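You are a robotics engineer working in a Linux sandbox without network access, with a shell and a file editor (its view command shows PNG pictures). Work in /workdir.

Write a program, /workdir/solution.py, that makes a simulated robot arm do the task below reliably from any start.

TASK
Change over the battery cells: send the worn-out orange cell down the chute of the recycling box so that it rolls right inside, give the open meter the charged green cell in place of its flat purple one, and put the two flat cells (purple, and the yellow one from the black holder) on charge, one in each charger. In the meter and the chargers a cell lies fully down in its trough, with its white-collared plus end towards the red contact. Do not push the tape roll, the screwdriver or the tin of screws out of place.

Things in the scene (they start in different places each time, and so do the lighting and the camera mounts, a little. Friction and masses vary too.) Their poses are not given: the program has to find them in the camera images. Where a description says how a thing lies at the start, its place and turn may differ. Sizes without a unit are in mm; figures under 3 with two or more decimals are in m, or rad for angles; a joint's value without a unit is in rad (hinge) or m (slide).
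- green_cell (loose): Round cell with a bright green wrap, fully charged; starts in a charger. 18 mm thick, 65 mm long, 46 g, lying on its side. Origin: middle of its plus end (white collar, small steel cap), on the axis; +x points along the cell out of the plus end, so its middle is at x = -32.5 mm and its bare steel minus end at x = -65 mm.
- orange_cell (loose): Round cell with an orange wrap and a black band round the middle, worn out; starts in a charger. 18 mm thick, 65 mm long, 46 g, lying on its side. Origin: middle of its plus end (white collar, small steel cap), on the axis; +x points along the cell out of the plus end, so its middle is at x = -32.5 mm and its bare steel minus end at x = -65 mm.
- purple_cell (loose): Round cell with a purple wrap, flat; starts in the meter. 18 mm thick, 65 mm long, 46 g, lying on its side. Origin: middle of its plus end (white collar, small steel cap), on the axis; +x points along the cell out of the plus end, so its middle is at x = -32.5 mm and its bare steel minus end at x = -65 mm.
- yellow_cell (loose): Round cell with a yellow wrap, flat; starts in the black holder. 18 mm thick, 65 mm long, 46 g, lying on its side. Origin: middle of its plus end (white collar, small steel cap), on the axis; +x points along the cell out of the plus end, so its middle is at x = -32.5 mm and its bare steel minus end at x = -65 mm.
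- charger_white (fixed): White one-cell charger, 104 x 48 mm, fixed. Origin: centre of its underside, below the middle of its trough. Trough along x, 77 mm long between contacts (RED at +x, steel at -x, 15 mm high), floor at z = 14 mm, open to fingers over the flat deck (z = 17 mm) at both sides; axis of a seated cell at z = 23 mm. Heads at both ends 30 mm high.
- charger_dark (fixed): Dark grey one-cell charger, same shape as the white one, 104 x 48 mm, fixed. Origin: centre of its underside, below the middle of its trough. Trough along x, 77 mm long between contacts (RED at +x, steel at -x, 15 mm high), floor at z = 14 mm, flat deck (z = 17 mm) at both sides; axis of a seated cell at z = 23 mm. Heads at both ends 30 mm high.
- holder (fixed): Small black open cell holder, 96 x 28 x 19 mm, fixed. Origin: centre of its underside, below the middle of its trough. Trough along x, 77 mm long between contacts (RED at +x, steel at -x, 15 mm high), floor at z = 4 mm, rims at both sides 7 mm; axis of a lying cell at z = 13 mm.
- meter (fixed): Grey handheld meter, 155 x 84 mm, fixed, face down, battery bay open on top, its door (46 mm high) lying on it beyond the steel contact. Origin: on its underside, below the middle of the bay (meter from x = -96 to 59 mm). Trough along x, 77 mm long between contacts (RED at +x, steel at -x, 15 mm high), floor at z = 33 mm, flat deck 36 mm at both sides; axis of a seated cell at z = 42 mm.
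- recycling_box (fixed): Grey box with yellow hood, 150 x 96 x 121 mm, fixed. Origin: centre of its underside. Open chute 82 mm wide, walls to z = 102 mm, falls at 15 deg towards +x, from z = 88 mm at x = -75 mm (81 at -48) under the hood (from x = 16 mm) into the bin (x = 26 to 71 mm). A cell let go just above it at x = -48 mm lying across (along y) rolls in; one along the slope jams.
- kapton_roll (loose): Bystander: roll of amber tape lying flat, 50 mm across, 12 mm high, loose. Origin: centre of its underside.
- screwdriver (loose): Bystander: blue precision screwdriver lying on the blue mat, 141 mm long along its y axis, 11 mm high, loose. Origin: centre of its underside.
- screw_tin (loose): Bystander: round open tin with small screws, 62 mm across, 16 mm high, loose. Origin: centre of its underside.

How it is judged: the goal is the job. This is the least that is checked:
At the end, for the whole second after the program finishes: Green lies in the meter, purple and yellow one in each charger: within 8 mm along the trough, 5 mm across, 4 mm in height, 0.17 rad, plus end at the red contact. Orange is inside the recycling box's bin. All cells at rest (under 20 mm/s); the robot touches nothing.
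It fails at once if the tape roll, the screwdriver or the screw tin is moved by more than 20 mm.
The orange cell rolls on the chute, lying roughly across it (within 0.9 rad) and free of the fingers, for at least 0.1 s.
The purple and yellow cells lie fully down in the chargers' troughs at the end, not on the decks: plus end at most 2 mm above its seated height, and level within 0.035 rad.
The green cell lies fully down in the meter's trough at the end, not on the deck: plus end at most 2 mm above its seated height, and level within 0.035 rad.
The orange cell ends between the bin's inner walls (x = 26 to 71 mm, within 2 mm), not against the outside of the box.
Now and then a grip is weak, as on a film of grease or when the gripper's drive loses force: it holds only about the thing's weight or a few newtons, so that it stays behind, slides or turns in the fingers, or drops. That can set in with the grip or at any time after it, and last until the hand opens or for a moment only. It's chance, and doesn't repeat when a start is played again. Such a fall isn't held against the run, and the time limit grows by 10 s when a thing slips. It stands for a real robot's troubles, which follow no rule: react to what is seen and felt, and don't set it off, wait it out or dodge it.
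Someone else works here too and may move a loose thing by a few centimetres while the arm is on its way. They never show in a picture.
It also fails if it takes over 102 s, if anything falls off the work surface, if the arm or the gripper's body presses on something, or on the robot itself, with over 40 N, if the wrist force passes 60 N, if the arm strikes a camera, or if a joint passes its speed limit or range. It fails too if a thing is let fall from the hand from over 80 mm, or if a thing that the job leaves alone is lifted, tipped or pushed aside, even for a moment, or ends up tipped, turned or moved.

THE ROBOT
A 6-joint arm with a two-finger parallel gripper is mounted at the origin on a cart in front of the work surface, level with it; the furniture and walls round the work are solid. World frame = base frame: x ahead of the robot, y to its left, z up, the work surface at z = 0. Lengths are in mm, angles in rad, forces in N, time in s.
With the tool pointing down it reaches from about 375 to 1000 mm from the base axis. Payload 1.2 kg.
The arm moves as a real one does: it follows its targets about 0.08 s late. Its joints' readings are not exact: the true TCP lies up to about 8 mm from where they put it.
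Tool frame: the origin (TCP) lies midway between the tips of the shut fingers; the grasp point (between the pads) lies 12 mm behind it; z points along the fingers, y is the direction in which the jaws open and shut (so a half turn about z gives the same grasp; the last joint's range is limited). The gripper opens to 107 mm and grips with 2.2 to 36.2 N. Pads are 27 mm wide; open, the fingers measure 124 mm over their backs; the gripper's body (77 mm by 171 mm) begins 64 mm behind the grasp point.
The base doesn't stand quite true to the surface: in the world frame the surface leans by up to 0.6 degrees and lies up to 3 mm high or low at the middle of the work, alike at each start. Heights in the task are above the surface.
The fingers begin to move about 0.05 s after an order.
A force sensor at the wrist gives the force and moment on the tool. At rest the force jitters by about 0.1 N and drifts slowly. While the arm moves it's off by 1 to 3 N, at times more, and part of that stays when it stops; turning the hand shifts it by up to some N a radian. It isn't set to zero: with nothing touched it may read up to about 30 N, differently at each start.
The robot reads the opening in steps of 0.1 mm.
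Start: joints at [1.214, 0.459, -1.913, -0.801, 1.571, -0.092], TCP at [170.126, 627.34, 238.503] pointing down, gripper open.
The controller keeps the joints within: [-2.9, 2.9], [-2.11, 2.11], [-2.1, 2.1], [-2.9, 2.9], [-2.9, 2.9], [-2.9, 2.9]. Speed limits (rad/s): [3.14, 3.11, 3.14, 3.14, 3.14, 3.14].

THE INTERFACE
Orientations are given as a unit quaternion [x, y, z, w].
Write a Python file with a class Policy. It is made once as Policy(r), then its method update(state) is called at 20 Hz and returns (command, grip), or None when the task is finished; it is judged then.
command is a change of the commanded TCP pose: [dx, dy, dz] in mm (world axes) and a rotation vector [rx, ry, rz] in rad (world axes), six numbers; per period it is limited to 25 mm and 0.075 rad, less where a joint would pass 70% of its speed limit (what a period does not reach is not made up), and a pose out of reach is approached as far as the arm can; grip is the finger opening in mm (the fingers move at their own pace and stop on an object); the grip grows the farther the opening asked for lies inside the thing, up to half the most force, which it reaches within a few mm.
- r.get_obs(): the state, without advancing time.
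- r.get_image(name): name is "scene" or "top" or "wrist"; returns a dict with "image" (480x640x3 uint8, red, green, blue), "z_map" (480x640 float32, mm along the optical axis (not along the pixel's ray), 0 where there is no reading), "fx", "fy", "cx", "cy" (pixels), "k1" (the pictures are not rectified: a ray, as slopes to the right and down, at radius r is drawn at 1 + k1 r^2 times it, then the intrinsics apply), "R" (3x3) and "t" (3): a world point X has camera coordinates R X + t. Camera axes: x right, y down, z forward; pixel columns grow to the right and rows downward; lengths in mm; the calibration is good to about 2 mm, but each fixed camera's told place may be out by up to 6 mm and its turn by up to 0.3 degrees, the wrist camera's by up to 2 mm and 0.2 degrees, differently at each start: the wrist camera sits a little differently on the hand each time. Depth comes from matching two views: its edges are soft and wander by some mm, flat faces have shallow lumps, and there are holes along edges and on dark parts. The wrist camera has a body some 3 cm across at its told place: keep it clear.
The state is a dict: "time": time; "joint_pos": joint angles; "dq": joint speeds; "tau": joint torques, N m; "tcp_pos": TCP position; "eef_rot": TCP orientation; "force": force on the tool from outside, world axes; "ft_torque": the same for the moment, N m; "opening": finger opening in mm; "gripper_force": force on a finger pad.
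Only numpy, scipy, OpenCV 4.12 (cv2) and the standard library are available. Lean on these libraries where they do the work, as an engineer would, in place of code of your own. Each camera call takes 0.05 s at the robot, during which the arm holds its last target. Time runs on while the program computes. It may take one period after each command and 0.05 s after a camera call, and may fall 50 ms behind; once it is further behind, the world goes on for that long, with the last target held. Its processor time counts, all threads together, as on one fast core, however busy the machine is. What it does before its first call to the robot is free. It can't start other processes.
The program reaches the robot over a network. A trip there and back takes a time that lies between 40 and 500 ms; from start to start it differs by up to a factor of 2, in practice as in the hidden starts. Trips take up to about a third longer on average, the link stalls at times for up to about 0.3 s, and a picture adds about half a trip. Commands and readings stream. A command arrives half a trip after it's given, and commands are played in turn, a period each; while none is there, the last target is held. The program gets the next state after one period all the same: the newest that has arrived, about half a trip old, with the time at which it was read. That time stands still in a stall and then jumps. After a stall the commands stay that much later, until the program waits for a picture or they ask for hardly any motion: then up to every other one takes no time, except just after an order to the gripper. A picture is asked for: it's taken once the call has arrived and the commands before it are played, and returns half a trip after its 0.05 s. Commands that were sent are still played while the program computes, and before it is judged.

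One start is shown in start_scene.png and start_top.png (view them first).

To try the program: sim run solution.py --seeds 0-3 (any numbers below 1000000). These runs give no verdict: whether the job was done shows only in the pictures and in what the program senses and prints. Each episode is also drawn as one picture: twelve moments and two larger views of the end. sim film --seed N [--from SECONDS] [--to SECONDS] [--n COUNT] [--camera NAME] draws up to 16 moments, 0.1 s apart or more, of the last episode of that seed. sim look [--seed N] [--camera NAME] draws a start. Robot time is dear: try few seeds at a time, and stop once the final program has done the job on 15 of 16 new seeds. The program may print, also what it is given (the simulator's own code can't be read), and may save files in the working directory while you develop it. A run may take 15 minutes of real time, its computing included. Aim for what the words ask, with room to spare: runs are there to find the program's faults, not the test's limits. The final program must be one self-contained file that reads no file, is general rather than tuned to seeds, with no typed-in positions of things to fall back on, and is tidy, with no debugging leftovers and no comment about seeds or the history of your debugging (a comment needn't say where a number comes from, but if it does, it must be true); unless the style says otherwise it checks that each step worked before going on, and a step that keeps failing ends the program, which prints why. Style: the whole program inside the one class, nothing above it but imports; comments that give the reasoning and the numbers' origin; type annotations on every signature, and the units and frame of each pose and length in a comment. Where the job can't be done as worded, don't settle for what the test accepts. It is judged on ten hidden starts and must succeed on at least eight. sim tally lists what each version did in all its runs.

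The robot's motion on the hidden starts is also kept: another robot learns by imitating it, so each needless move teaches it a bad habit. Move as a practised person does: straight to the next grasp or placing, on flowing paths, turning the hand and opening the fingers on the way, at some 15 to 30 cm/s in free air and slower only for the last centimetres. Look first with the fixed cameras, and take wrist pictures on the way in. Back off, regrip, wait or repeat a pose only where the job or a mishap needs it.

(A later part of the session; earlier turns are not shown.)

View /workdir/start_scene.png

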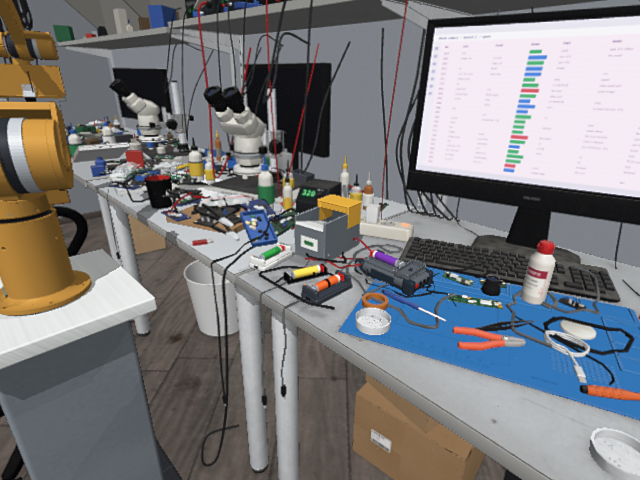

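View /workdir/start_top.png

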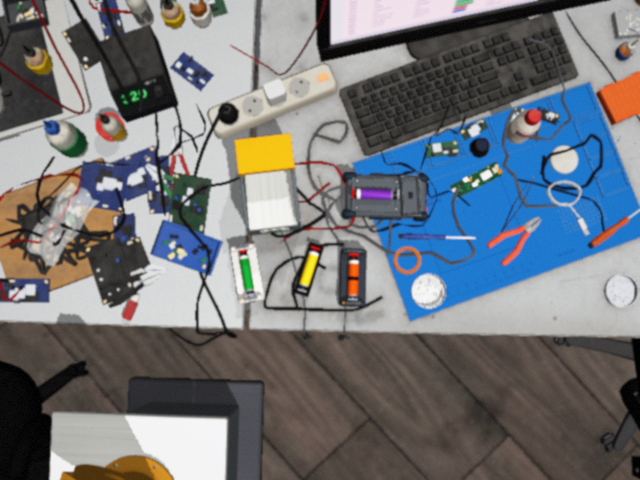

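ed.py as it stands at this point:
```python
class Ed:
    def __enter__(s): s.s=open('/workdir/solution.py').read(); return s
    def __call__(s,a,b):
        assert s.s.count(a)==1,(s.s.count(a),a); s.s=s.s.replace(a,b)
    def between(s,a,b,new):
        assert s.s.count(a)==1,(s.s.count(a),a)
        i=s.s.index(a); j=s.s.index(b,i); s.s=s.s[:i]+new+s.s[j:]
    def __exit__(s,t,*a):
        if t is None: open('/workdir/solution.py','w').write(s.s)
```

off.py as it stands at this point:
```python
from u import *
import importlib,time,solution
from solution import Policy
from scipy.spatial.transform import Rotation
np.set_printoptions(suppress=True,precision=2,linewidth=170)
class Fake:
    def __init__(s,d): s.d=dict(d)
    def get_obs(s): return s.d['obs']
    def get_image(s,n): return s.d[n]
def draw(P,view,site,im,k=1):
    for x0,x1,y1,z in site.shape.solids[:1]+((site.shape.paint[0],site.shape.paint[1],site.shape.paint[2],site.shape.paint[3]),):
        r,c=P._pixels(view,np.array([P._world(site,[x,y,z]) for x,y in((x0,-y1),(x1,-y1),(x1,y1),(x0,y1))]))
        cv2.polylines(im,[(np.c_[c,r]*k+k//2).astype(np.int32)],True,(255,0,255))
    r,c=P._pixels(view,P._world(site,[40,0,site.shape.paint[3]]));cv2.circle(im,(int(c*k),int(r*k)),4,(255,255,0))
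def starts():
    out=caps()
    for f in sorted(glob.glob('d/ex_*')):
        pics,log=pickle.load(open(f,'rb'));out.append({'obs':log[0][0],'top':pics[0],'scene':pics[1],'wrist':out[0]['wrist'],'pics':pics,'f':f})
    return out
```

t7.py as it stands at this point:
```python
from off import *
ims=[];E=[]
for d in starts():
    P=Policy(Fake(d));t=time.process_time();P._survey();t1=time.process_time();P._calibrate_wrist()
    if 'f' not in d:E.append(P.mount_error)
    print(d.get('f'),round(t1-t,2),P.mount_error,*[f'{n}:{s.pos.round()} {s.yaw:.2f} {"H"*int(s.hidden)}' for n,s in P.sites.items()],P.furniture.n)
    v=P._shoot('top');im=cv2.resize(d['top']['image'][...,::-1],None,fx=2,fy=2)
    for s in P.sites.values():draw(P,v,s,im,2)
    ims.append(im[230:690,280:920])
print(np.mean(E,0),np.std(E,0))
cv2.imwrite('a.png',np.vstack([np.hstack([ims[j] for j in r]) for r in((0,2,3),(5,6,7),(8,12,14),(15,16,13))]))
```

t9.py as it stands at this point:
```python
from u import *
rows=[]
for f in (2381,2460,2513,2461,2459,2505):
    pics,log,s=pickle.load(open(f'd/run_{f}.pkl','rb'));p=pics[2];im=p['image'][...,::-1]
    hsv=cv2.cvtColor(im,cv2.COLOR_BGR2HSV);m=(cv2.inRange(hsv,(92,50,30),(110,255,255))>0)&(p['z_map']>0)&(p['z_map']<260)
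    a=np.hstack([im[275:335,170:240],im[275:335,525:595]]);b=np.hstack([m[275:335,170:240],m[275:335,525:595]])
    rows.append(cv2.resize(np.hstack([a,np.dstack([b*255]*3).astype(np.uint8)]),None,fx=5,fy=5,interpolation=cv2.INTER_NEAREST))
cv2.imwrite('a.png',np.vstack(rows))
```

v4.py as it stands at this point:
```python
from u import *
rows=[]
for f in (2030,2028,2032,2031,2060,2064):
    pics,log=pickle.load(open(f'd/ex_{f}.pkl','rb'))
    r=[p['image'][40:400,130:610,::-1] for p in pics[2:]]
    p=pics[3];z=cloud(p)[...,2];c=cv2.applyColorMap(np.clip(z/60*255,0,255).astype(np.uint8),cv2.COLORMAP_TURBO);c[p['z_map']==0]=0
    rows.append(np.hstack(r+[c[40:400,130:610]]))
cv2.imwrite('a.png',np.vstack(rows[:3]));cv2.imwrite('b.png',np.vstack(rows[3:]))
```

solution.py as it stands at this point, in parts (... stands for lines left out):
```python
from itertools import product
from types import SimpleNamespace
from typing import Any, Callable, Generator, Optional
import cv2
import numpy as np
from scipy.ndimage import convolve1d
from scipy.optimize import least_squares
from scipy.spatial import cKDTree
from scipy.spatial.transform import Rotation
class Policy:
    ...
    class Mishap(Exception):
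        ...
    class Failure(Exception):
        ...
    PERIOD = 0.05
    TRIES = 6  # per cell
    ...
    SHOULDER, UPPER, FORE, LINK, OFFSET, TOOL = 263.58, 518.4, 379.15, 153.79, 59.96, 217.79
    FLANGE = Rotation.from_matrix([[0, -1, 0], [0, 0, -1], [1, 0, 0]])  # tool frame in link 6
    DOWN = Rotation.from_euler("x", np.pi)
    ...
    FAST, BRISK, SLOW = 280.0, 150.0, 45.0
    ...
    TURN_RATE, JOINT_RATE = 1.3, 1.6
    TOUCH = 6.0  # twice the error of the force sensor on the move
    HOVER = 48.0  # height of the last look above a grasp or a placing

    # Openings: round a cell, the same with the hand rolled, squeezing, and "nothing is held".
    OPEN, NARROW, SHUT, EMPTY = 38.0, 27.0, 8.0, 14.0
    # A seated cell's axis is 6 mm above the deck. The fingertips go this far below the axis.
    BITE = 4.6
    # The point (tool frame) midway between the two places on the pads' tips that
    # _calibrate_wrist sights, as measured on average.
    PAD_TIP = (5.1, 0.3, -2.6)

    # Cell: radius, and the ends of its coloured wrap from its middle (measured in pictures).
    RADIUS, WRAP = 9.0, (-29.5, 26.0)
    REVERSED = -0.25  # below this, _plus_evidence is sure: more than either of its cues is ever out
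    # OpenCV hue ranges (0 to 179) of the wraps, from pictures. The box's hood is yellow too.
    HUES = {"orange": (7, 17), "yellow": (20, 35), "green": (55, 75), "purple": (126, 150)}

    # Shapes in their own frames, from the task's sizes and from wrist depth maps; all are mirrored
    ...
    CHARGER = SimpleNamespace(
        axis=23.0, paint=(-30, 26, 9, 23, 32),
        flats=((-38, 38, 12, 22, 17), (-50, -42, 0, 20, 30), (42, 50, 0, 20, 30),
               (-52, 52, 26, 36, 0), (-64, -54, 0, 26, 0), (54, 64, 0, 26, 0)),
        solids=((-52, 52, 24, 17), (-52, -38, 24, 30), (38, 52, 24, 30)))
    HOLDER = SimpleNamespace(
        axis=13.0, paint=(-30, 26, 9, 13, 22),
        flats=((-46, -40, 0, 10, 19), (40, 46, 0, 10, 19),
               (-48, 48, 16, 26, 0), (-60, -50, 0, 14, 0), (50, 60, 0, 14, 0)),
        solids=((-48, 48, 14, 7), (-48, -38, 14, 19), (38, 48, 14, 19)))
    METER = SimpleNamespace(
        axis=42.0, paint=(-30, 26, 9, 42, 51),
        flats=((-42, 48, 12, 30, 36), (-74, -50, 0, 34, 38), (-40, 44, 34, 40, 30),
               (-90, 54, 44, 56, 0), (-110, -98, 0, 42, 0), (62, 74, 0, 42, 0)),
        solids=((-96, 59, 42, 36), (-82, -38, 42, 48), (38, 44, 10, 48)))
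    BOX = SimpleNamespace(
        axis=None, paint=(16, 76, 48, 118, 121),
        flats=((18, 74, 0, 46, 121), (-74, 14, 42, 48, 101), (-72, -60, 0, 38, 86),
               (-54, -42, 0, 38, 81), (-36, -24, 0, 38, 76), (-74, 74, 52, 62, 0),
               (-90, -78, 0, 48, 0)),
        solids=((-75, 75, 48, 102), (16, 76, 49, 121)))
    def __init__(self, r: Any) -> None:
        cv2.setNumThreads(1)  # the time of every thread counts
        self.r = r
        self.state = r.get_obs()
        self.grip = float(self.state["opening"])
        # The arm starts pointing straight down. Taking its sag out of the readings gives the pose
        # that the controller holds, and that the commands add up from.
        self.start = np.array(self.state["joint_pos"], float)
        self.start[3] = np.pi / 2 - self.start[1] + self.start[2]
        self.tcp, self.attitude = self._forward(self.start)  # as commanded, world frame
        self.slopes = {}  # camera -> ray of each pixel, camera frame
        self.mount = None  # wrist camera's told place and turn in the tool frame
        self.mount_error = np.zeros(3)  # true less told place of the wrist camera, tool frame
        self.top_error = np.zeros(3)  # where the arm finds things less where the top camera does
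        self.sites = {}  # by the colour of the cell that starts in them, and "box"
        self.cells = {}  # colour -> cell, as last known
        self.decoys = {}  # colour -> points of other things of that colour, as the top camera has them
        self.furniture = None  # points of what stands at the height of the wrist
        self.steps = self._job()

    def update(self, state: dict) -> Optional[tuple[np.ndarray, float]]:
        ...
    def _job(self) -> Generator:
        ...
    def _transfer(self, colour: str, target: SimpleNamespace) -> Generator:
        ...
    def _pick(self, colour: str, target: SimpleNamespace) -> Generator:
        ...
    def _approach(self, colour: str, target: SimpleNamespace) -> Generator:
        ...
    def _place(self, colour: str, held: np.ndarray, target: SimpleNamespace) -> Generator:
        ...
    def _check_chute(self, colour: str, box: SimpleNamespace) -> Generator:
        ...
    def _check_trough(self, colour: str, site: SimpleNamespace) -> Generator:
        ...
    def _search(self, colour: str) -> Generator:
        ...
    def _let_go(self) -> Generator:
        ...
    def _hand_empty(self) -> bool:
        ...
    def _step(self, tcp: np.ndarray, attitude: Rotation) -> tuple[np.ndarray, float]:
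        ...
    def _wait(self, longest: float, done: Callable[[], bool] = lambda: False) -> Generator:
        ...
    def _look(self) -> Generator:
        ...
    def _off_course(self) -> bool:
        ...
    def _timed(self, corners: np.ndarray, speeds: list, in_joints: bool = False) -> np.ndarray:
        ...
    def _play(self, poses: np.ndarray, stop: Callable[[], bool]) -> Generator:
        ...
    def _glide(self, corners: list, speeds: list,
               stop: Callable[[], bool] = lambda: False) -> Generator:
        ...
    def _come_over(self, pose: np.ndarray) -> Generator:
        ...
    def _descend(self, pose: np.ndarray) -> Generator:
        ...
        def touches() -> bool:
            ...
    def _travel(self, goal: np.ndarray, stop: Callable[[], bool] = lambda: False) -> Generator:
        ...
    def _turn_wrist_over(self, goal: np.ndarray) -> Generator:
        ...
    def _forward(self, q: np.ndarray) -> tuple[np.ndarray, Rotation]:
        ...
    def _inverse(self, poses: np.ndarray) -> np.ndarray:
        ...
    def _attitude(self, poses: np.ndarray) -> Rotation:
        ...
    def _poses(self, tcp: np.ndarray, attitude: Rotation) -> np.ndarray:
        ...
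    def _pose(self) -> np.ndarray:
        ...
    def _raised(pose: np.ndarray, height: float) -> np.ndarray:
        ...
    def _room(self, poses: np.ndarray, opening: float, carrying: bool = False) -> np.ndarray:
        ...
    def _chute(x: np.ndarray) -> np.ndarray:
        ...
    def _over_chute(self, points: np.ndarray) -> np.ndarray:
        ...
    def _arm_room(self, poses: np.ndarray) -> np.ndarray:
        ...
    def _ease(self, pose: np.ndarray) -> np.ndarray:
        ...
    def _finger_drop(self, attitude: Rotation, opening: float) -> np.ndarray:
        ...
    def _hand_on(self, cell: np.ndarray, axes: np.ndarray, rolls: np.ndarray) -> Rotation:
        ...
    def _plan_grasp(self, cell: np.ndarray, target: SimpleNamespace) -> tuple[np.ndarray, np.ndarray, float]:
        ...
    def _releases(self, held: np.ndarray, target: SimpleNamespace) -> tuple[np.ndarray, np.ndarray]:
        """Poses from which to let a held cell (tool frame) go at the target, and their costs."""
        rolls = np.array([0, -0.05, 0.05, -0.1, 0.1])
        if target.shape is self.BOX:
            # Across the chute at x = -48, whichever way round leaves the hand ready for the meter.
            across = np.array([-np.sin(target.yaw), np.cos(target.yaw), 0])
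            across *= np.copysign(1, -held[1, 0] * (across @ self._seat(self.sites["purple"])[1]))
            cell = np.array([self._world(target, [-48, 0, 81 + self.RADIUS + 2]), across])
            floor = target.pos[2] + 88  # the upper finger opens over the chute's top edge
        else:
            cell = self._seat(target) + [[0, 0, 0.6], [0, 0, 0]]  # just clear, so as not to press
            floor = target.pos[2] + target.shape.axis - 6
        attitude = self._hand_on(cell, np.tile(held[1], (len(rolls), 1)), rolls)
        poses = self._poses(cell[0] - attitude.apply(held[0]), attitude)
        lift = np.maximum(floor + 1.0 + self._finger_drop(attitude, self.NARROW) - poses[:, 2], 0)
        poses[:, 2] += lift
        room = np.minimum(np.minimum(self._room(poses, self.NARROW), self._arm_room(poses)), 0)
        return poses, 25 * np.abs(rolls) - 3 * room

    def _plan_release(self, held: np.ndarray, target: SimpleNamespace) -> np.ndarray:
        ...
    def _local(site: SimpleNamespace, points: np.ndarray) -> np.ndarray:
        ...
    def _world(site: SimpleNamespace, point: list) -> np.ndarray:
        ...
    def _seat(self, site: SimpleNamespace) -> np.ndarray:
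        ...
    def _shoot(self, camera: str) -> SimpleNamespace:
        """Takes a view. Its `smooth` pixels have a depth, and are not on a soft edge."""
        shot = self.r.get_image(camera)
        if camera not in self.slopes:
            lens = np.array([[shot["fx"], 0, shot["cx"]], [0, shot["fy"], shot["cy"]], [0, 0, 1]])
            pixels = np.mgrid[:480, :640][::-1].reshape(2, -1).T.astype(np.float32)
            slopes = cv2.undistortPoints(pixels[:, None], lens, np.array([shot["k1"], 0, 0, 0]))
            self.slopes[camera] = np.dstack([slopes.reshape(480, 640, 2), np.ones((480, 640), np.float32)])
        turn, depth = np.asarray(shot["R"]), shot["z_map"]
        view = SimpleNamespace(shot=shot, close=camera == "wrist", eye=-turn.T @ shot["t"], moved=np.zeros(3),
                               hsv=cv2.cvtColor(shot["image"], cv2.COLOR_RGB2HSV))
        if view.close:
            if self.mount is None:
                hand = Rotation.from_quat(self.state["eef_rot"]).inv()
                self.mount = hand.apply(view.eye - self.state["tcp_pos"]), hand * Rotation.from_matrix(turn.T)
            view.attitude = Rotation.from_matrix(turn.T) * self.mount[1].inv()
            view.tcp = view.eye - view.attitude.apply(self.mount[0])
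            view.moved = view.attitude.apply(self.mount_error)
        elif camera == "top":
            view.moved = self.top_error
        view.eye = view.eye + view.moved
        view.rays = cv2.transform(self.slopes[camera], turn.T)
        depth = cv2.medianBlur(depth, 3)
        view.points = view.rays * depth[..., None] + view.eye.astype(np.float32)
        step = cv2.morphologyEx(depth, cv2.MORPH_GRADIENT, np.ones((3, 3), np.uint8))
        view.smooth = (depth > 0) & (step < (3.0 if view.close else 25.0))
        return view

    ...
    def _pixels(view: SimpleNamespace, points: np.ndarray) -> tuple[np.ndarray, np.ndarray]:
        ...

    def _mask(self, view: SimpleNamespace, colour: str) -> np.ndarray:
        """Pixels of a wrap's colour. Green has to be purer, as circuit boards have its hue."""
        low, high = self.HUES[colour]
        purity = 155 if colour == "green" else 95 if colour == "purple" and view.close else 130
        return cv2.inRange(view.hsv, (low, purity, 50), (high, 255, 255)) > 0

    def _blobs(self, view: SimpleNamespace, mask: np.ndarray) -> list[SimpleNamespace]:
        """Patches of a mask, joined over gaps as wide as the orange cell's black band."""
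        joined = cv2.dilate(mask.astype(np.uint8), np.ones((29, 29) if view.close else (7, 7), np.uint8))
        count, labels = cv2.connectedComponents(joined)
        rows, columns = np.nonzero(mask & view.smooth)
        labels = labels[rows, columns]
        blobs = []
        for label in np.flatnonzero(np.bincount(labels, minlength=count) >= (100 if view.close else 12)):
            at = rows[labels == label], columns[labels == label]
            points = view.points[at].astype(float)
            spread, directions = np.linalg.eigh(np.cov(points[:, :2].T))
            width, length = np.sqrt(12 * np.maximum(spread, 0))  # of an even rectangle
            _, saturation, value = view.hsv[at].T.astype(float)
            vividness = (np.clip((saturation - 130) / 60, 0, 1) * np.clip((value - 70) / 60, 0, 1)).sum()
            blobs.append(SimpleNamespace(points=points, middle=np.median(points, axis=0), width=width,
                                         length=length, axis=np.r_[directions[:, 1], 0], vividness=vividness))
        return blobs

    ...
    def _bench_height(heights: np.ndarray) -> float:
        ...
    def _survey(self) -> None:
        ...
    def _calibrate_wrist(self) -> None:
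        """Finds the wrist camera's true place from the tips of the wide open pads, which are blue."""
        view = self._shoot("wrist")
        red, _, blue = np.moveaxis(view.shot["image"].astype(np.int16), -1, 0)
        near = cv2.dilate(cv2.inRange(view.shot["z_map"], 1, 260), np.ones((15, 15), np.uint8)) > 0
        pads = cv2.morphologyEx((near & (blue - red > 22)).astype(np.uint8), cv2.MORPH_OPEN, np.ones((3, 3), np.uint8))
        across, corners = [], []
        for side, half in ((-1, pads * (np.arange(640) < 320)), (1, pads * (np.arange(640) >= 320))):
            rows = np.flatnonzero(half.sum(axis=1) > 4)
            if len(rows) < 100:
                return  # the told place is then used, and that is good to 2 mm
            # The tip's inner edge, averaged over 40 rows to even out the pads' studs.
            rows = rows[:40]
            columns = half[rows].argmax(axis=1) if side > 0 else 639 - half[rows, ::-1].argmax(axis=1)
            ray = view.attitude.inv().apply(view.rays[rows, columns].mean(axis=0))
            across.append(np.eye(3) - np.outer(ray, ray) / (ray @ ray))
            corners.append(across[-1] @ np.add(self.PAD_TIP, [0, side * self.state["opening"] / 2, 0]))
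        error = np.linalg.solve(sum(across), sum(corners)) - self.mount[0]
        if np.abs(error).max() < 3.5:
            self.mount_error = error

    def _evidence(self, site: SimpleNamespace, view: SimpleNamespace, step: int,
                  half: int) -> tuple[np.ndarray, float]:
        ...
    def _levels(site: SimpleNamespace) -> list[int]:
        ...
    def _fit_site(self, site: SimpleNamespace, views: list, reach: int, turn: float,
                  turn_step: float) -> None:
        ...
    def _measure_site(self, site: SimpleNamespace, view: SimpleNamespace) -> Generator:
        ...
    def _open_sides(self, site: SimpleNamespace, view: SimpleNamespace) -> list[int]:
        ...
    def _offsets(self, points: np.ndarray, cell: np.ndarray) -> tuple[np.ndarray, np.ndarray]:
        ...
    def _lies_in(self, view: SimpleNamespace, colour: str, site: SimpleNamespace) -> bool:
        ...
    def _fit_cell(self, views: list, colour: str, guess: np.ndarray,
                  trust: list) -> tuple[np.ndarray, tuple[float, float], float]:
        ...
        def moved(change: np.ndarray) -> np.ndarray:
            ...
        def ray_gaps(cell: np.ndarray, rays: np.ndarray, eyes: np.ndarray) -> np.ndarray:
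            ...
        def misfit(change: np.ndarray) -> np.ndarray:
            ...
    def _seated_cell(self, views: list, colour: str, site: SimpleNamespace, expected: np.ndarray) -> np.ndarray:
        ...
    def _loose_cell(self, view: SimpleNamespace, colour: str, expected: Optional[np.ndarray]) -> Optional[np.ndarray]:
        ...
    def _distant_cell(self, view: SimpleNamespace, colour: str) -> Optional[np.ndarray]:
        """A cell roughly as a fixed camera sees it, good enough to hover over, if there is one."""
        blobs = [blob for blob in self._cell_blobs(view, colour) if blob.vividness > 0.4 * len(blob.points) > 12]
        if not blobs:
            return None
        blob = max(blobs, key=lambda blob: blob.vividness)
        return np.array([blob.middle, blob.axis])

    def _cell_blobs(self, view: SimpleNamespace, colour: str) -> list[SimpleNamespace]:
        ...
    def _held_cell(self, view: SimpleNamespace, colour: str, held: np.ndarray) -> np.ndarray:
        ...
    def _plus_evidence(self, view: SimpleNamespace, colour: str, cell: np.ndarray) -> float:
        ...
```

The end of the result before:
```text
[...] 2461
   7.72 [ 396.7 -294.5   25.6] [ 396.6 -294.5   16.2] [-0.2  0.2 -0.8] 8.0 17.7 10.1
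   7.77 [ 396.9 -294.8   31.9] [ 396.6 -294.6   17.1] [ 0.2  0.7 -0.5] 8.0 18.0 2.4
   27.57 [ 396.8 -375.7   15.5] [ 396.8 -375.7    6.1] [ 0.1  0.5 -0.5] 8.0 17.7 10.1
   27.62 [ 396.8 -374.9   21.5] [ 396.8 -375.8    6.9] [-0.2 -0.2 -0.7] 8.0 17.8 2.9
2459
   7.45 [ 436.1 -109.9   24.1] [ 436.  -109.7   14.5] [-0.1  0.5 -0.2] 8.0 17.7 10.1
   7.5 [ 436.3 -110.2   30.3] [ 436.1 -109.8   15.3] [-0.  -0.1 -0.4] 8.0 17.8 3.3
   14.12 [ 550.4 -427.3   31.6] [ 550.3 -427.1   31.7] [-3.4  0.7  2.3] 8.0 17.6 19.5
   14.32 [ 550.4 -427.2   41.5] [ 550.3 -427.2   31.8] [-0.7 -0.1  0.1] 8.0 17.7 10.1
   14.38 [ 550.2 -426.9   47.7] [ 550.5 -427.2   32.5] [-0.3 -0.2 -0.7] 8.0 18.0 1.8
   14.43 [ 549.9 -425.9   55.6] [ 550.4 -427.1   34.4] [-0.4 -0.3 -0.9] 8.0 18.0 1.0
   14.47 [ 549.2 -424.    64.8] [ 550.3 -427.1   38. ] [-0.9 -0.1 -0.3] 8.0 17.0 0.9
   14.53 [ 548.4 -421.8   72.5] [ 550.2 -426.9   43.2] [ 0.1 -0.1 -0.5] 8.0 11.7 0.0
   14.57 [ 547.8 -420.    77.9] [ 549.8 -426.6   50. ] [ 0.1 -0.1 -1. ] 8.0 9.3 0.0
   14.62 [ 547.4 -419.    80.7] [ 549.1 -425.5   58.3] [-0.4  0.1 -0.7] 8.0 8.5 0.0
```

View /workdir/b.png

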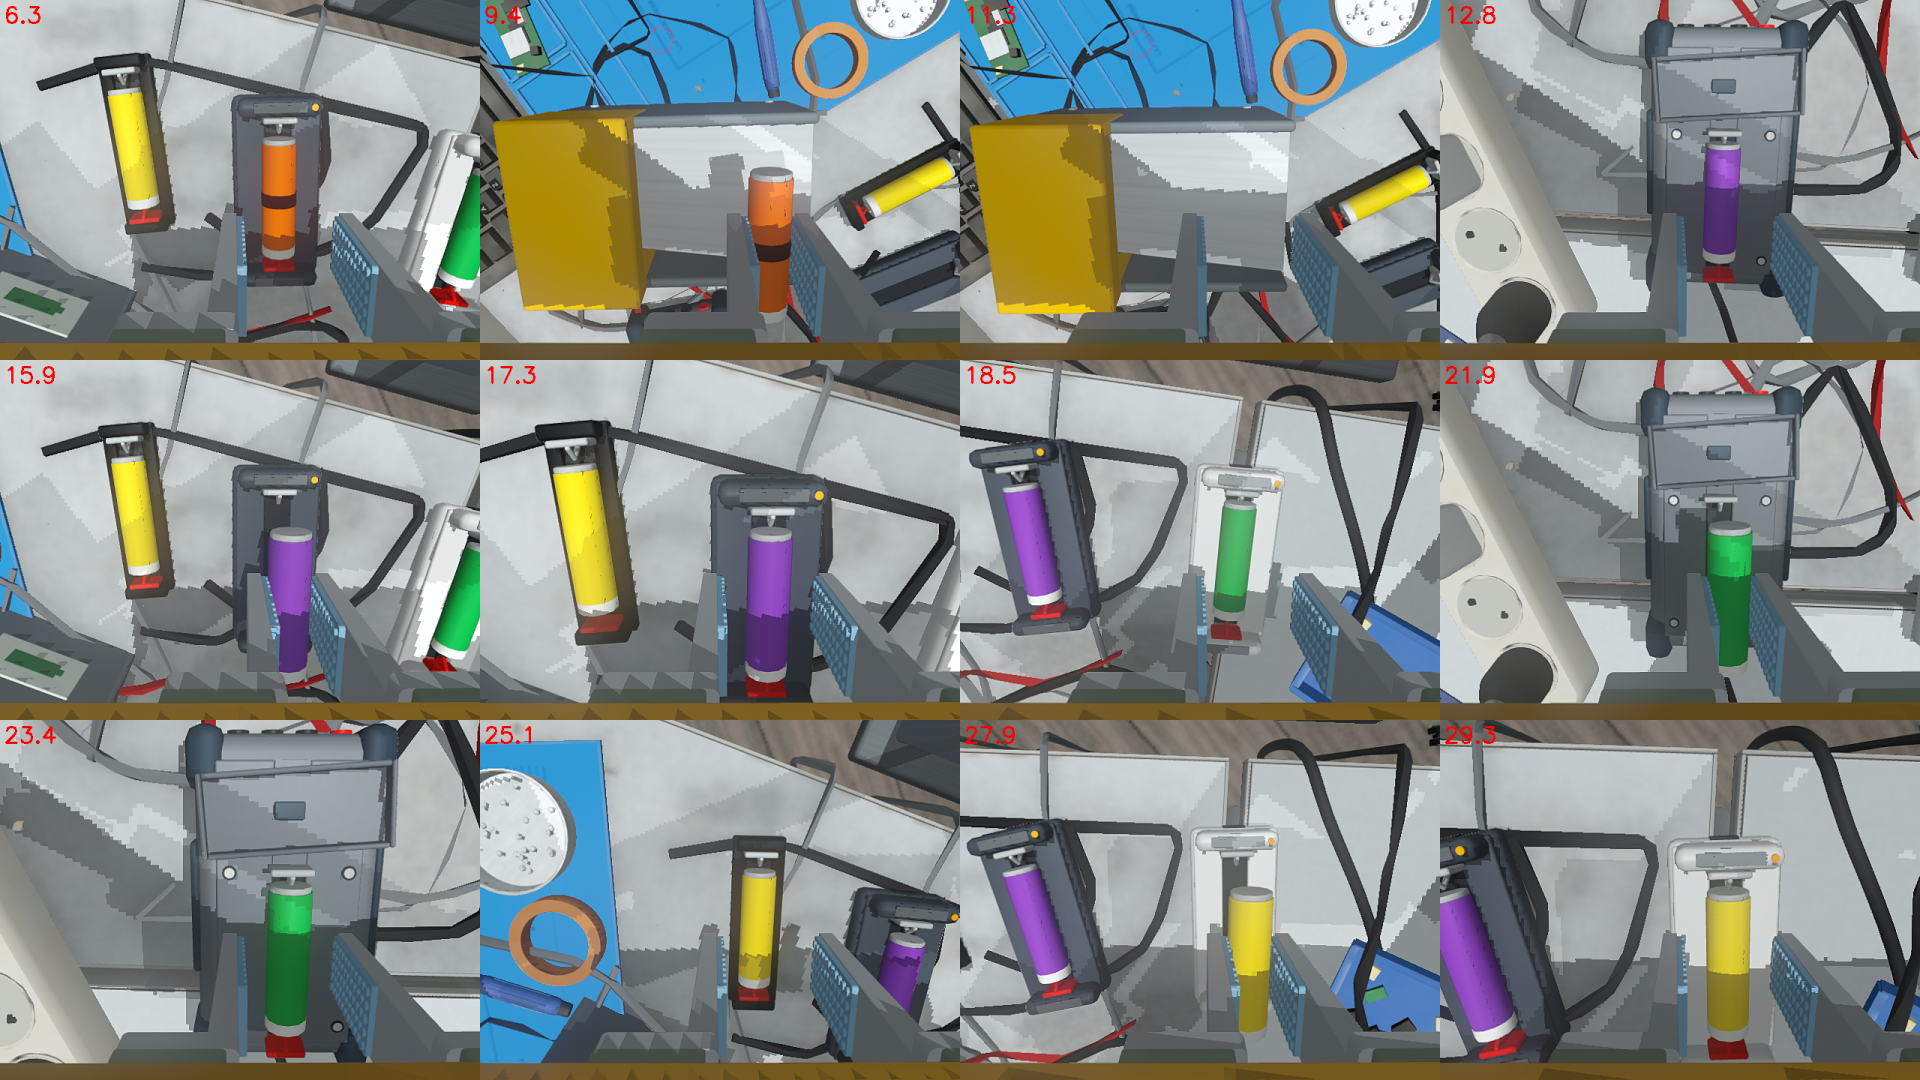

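```bash
cd /workdir; python3 - <<'E'
from ed import Ed
with Ed() as rep:
    rep("""        self.top_error = np.zeros(3)""","""        self.depth_scale = 1.0  # true depth over the wrist camera's
        self.top_error = np.zeros(3)""")
    rep("""        depth = cv2.medianBlur(depth, 3)
""","""        depth = cv2.medianBlur(depth, 3) * np.float32(self.depth_scale if view.close else 1.0)
""")
    rep("""        \"\"\"Finds the wrist camera's true place from the tips of the wide open pads, which are blue.\"\"\"""",
"""        \"\"\"Finds the wrist camera's true place and depth scale from the wide open pads, which are blue.

        Each is worth up to 2 mm in height, and the fingertips have only 6 mm between the deck
        and a cell's axis.
        \"\"\"""")
    rep("        across, corners = [], []\n","        across, corners, faces = [], [], []\n")
    rep("""        error = np.linalg.solve(""","""            face = (cv2.erode(half, np.ones((9, 9), np.uint8)) > 0) & view.smooth
            faces.append(np.median(view.attitude.inv().apply(view.points[face] - view.tcp)[:, 1]))
        scale = (self.state["opening"] + self.PAD_RELIEF) / (faces[1] - faces[0])
        if abs(scale - 1) < 0.015:
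            self.depth_scale = scale
        error = np.linalg.solve(""")
    rep("""    PAD_TIP = (5.1, 0.3, -2.6)
""","""    PAD_TIP = (5.1, 0.3, -2.6)
    PAD_RELIEF = 0.0  # how much further apart than the opening the studded faces look, on average
""")
    rep("floor = target.pos[2] + 88  #","floor = target.pos[2] + 89  #")
    rep("""        return cv2.inRange(view.hsv, (low, purity, 50), (high, 255, 255)) > 0
""","""        mask = cv2.inRange(view.hsv, (low, purity, 50), (high, 255, 255))
        if view.close:  # glare makes a wrap paler, but bright
            mask |= cv2.inRange(view.hsv, (low, 95, 175), (high, 255, 255))
        return mask > 0
""")
E
cat > t11.py <<'E'
from off import *
T={2381:18.7,2460:19.0,2513:19.1}
E=[]
for d in caps():
    P=Policy(Fake(d));P._calibrate_wrist();E.append(P.depth_scale)
print(np.round(np.array(E)*1000-1000,1),np.mean(E))
for f in (2381,2460,2461,2458,2459,2505,2513):
    pics,log,s=pickle.load(open(f'd/run_{f}.pkl','rb'));F=Fake({'obs':log[0][0],'wrist':pics[2]});P=Policy(F);P._calibrate_wrist()
    o=[]
    for i in (3,8):
        F.d['wrist']=pics[i+(f==2459 and i==8)];v=P._shoot('wrist');c,e,_=P._fit_cell([v],'orange' if i==3 else 'purple',P._seat(s['orange']),[9,9,1,1]);o+=[c[0,2],e[1]-e[0]]
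    print(f,round(P.depth_scale,4),P.mount_error,np.array(o),T.get(f))
F.d['wrist']=pics[9];v=P._shoot('wrist');m=P._mask(v,'green');print(v.hsv[190:330:10,362]);cv2.imwrite('a.png',np.hstack([pics[9]['image'][...,::-1],np.dstack([m*255]*3).astype(np.uint8)]))
E
python3 t11.py
```

View /workdir/a.png

```text
[-2.  -3.4 -9.   2.1  0.  -3.5 -0.1 -2.8 -1.7 -1.5] 0.9978006225968432
2381 0.9964 [1.06 0.24 0.03] [19.65 55.25 19.62 55.16] 18.7
2460 0.9912 [ 1.43  0.41 -0.43] [19.42 55.05 19.43 55.15] 19.0
2461 1.0013 [-1.48  0.23 -0.85] [19.55 55.04 19.48 55.04] None
2458 0.9968 [0.09 1.27 0.3 ] [19.14 55.08 19.25 55.2 ] None
2459 0.997 [ 0.33  1.8  -0.26] [19.62 41.57 19.43 43.33] None
2505 0.9974 [-1.05 -0.78  0.17] [19.38 55.27 19.35 55.28] None
2513 0.9949 [-0.95  0.09 -0.06] [19.51 54.86 19.44 55.22] 19.1
[[ 86  13 136]
 [ 67 136 171]
 [ 67 136 173]
 [ 67 140 175]
 [ 67 138 176]
 [ 67 142 178]
 [ 67 144 179]
 [ 67 146 182]
 [ 68 151 181]
 [ 67 153 182]
 [ 68 156 181]
 [ 68 163 180]
 [ 68 167 180]
 [ 67 124 113]]
```

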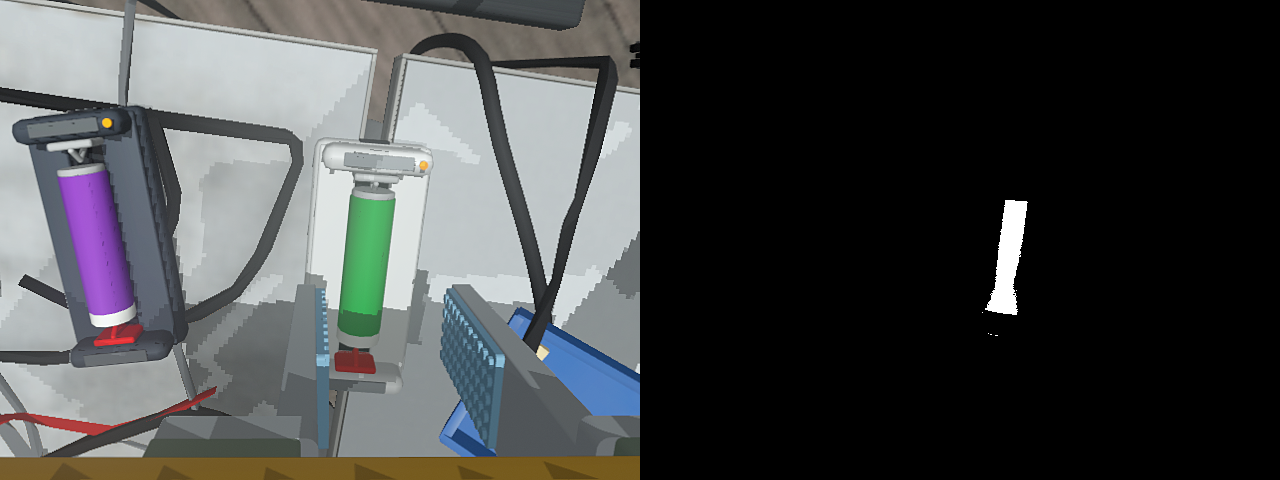

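```bash
cd /workdir; python3 - <<'E'
from ed import Ed
with Ed() as rep:
    rep("""(5.1, 0.3, -2.6)
    PAD_RELIEF = 0.0  # how much further apart than the opening the studded faces look, on average
""","(5.1, 0.3, -2.2)\n")
    rep('(self.state["opening"] + self.PAD_RELIEF) /','self.state["opening"] /')
    rep("calibrate_wrist sights, as measured on average.","calibrate_wrist sights; set so that the camera agrees with touch and with held cells.")
    rep.between("        \"\"\"Pixels of a wrap's colour.","    def _blobs(",'''        """Pixels of a wrap's colour."""
        low, high = self.HUES[colour]
        least = 80 if colour == "purple" else 100 if view.close else 120  # saturation
        if colour == "green":
            # Circuit boards have this hue too, less pure. Flare pales both, so go by the purest in view.
            hued = cv2.erode(cv2.inRange(view.hsv, (low, 60, 70), (high, 255, 255)), np.ones((3, 3), np.uint8))
            purest = np.sort(view.hsv[..., 1][hued > 0])[-200 if view.close else -20:]
            least = int(max(90, 0.68 * purest.min(initial=220)))
        return cv2.inRange(view.hsv, (low, least, 50), (high, 255, 255)) > 0

''')
    rep("vividness = (np.clip((saturation - 130) / 60, 0, 1) * np.clip((value - 70) / 60, 0, 1)).sum()","vividness = ((saturation * value / 25500) ** 3).sum()  # a wrap's pixel counts 1 to 8")
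    rep("if blob.vividness > 0.4 * len(blob.points) > 12]","if blob.vividness > 0.4 * len(blob.points) > 10]")
E
cat > t12.py <<'E'
from off import *
L=[]
for f,i in ((2513,9),(2458,9),(2458,10),(2460,11),(2461,11),(2458,15)):
    pics,log,s=pickle.load(open(f'd/run_{f}.pkl','rb'));L.append((pics[i],log))
for f in (2028,2031,2032):
    pics,log=pickle.load(open(f'd/ex_{f}.pkl','rb'));L.append((pics[3],log))
ims=[]
for p,log in L:
    P=Policy(Fake({'obs':log[0][0],'wrist':p}));v=P._shoot('wrist');m=P._mask(v,'green');im=p['image'][...,::-1].copy();im[m]=(255,0,255);ims.append(im)
cv2.imwrite('b.png',np.vstack([np.hstack(ims[i:i+3]) for i in (0,3,6)]))
E
python3 t12.py; OMP_NUM_THREADS=1 python3 t7.py
```

View /workdir/b.png

```text
None 0.62 [0.68 2.08 0.53] box:[ 552. -215.    0.] -0.15  orange:[ 373. -381.    2.] -0.04  green:[ 399. -175.    2.] 0.24  purple:[ 551. -414.    2.] 1.57  yellow:[ 390. -286.    0.] 0.28  7710
None 0.56 [1.06 0.24 0.43] box:[ 549. -111.    0.] -0.00  orange:[ 409. -383.    4.] -0.21  green:[ 444. -291.    2.] -0.10  purple:[ 563. -433.    4.] 1.62  yellow:[ 394. -190.    2.] -0.23  8298
None 0.41 [ 1.43  0.41 -0.03] box:[ 563. -420.    6.] -0.10  orange:[ 400. -375.    6.] -0.22  green:[ 439. -277.    8.] -0.19  purple:[ 563. -115.    6.] 1.69 H yellow:[ 401. -192.    8.] -0.22  8079
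None 0.51 [-1.48  0.22 -0.46] box:[ 554. -421.   -2.] -0.11  orange:[ 401. -291.   -8.] -0.22  green:[ 412. -183.   -8.] -0.08  purple:[ 581. -121.   -8.] 1.70  yellow:[ 401. -373.   -6.] -0.11  7521
None 0.46 [-0.17  0.69  0.92] box:[ 558. -221.   -4.] -0.12  orange:[ 386. -367.   -4.] -0.17  green:[ 390. -197.   -4.] 0.01  purple:[ 557. -431.   -2.] 1.77  yellow:[ 373. -282.   -4.] -0.26  8821
None 0.37 [-0.46  0.72 -1.28] box:[ 550. -419.   -8.] 0.00  orange:[ 409. -188.   -8.] -0.18  green:[ 493. -283.   -8.] -0.21  purple:[ 549. -119.  -10.] 1.60 H yellow:[ 387. -343.  -10.] 0.02  8116
None 0.64 [-0.09  0.21  1.54] box:[ 553. -417.   -2.] -0.06  orange:[ 382. -383.   -4.] -0.07  green:[ 403. -305.   -4.] -0.06  purple:[ 574. -127.   -4.] 1.69 H yellow:[ 403. -194.   -4.] 0.23  7957
None 0.34 [0.1  1.27 0.68] box:[ 569. -213.   -8.] 0.14  orange:[ 407. -389.   -8.] 0.14  green:[486. -92.  -8.] 0.28 H purple:[ 558. -432.   -6.] 1.57  yellow:[ 406. -300.  -10.] 0.16  7241
None 0.35 [0.37 1.35 0.85] box:[ 562. -225.   -2.] -0.20  orange:[ 410. -138.   -2.] -0.03  green:[ 398. -317.   -0.] -0.02  purple:[ 554. -438.    2.] 1.64  yellow:[ 380. -392.   -0.] 0.15  7440
None 0.36 [-0.1  -0.09  0.77] box:[ 558. -420.    4.] 0.09  orange:[ 394. -286.    4.] 0.23  green:[ 390. -377.    4.] 0.14  purple:[ 575. -179.    0.] 1.69  yellow:[ 419. -191.    0.] -0.30  7923
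d/ex_1808.pkl 0.38 [0.68 2.08 0.53] box:[ 569. -213.   -8.] 0.14  orange:[ 407. -389.   -8.] 0.14  green:[486. -92.  -8.] 0.28 H purple:[ 558. -432.   -6.] 1.57  yellow:[ 406. -300.  -10.] 0.16  7217
d/ex_1962.pkl 0.48 [0.68 2.08 0.53] box:[ 549. -111.    0.] -0.00  orange:[ 409. -383.    4.] -0.21  green:[ 444. -291.    2.] -0.10  purple:[ 563. -433.    4.] 1.62  yellow:[ 394. -190.    2.] -0.23  8298
d/ex_2028.pkl 0.51 [0.67 2.08 0.54] box:[ 565. -448.   -8.] -0.00  orange:[ 406. -330.  -12.] 0.12  green:[ 492. -107.  -12.] 0.20 H purple:[ 554. -241.  -12.] 1.64  yellow:[ 412. -403.  -12.] 0.19  8734
d/ex_2030.pkl 0.44 [0.68 2.08 0.53] box:[ 569. -213.   -8.] 0.14  orange:[ 407. -389.   -8.] 0.14  green:[486. -92.  -8.] 0.28 H purple:[ 558. -432.   -6.] 1.57  yellow:[ 406. -300.  -10.] 0.16  7217
d/ex_2031.pkl 0.58 [0.68 2.08 0.54] box:[ 553. -224.  -12.] -0.04  orange:[ 384. -362.  -10.] 0.14  green:[ 420. -104.  -12.] -0.09 H purple:[ 552. -423.  -10.] 1.54  yellow:[ 375. -264.  -12.] 0.04  8370
d/ex_2032.pkl 0.46 [0.67 2.08 0.53] box:[ 561. -237.    4.] 0.05  orange:[ 405. -367.    6.] -0.07  green:[490. -98.   4.] 0.07 H purple:[ 562. -448.    8.] 1.71  yellow:[ 389. -291.    4.] -0.04  8258
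d/ex_2060.pkl 0.65 [0.67 2.08 0.53] box:[ 563. -219.  -10.] 0.19  orange:[ 436. -102.  -10.] -0.19 H green:[ 393. -350.  -10.] -0.21  purple:[ 559. -419.   -8.] 1.58  yellow:[ 404. -250.   -8.] 0.01  8512
d/ex_2064.pkl 1.03 [0.68 2.08 0.53] box:[ 563. -420.    6.] -0.10  orange:[ 400. -375.    6.] -0.22  green:[ 439. -277.    8.] -0.19  purple:[ 563. -115.    6.] 1.69 H yellow:[ 401. -192.    8.] -0.22  8067
d/ex_2168.pkl 1.02 [0.68 2.08 0.53] box:[ 549. -111.    0.] -0.00  orange:[ 409. -383.    4.] -0.21  green:[ 444. -291.    2.] -0.10  purple:[ 563. -433.    4.] 1.62  yellow:[ 394. -190.    2.] -0.23  8298
[0.13 0.71 0.4 ] [0.78 0.64 0.76]
```

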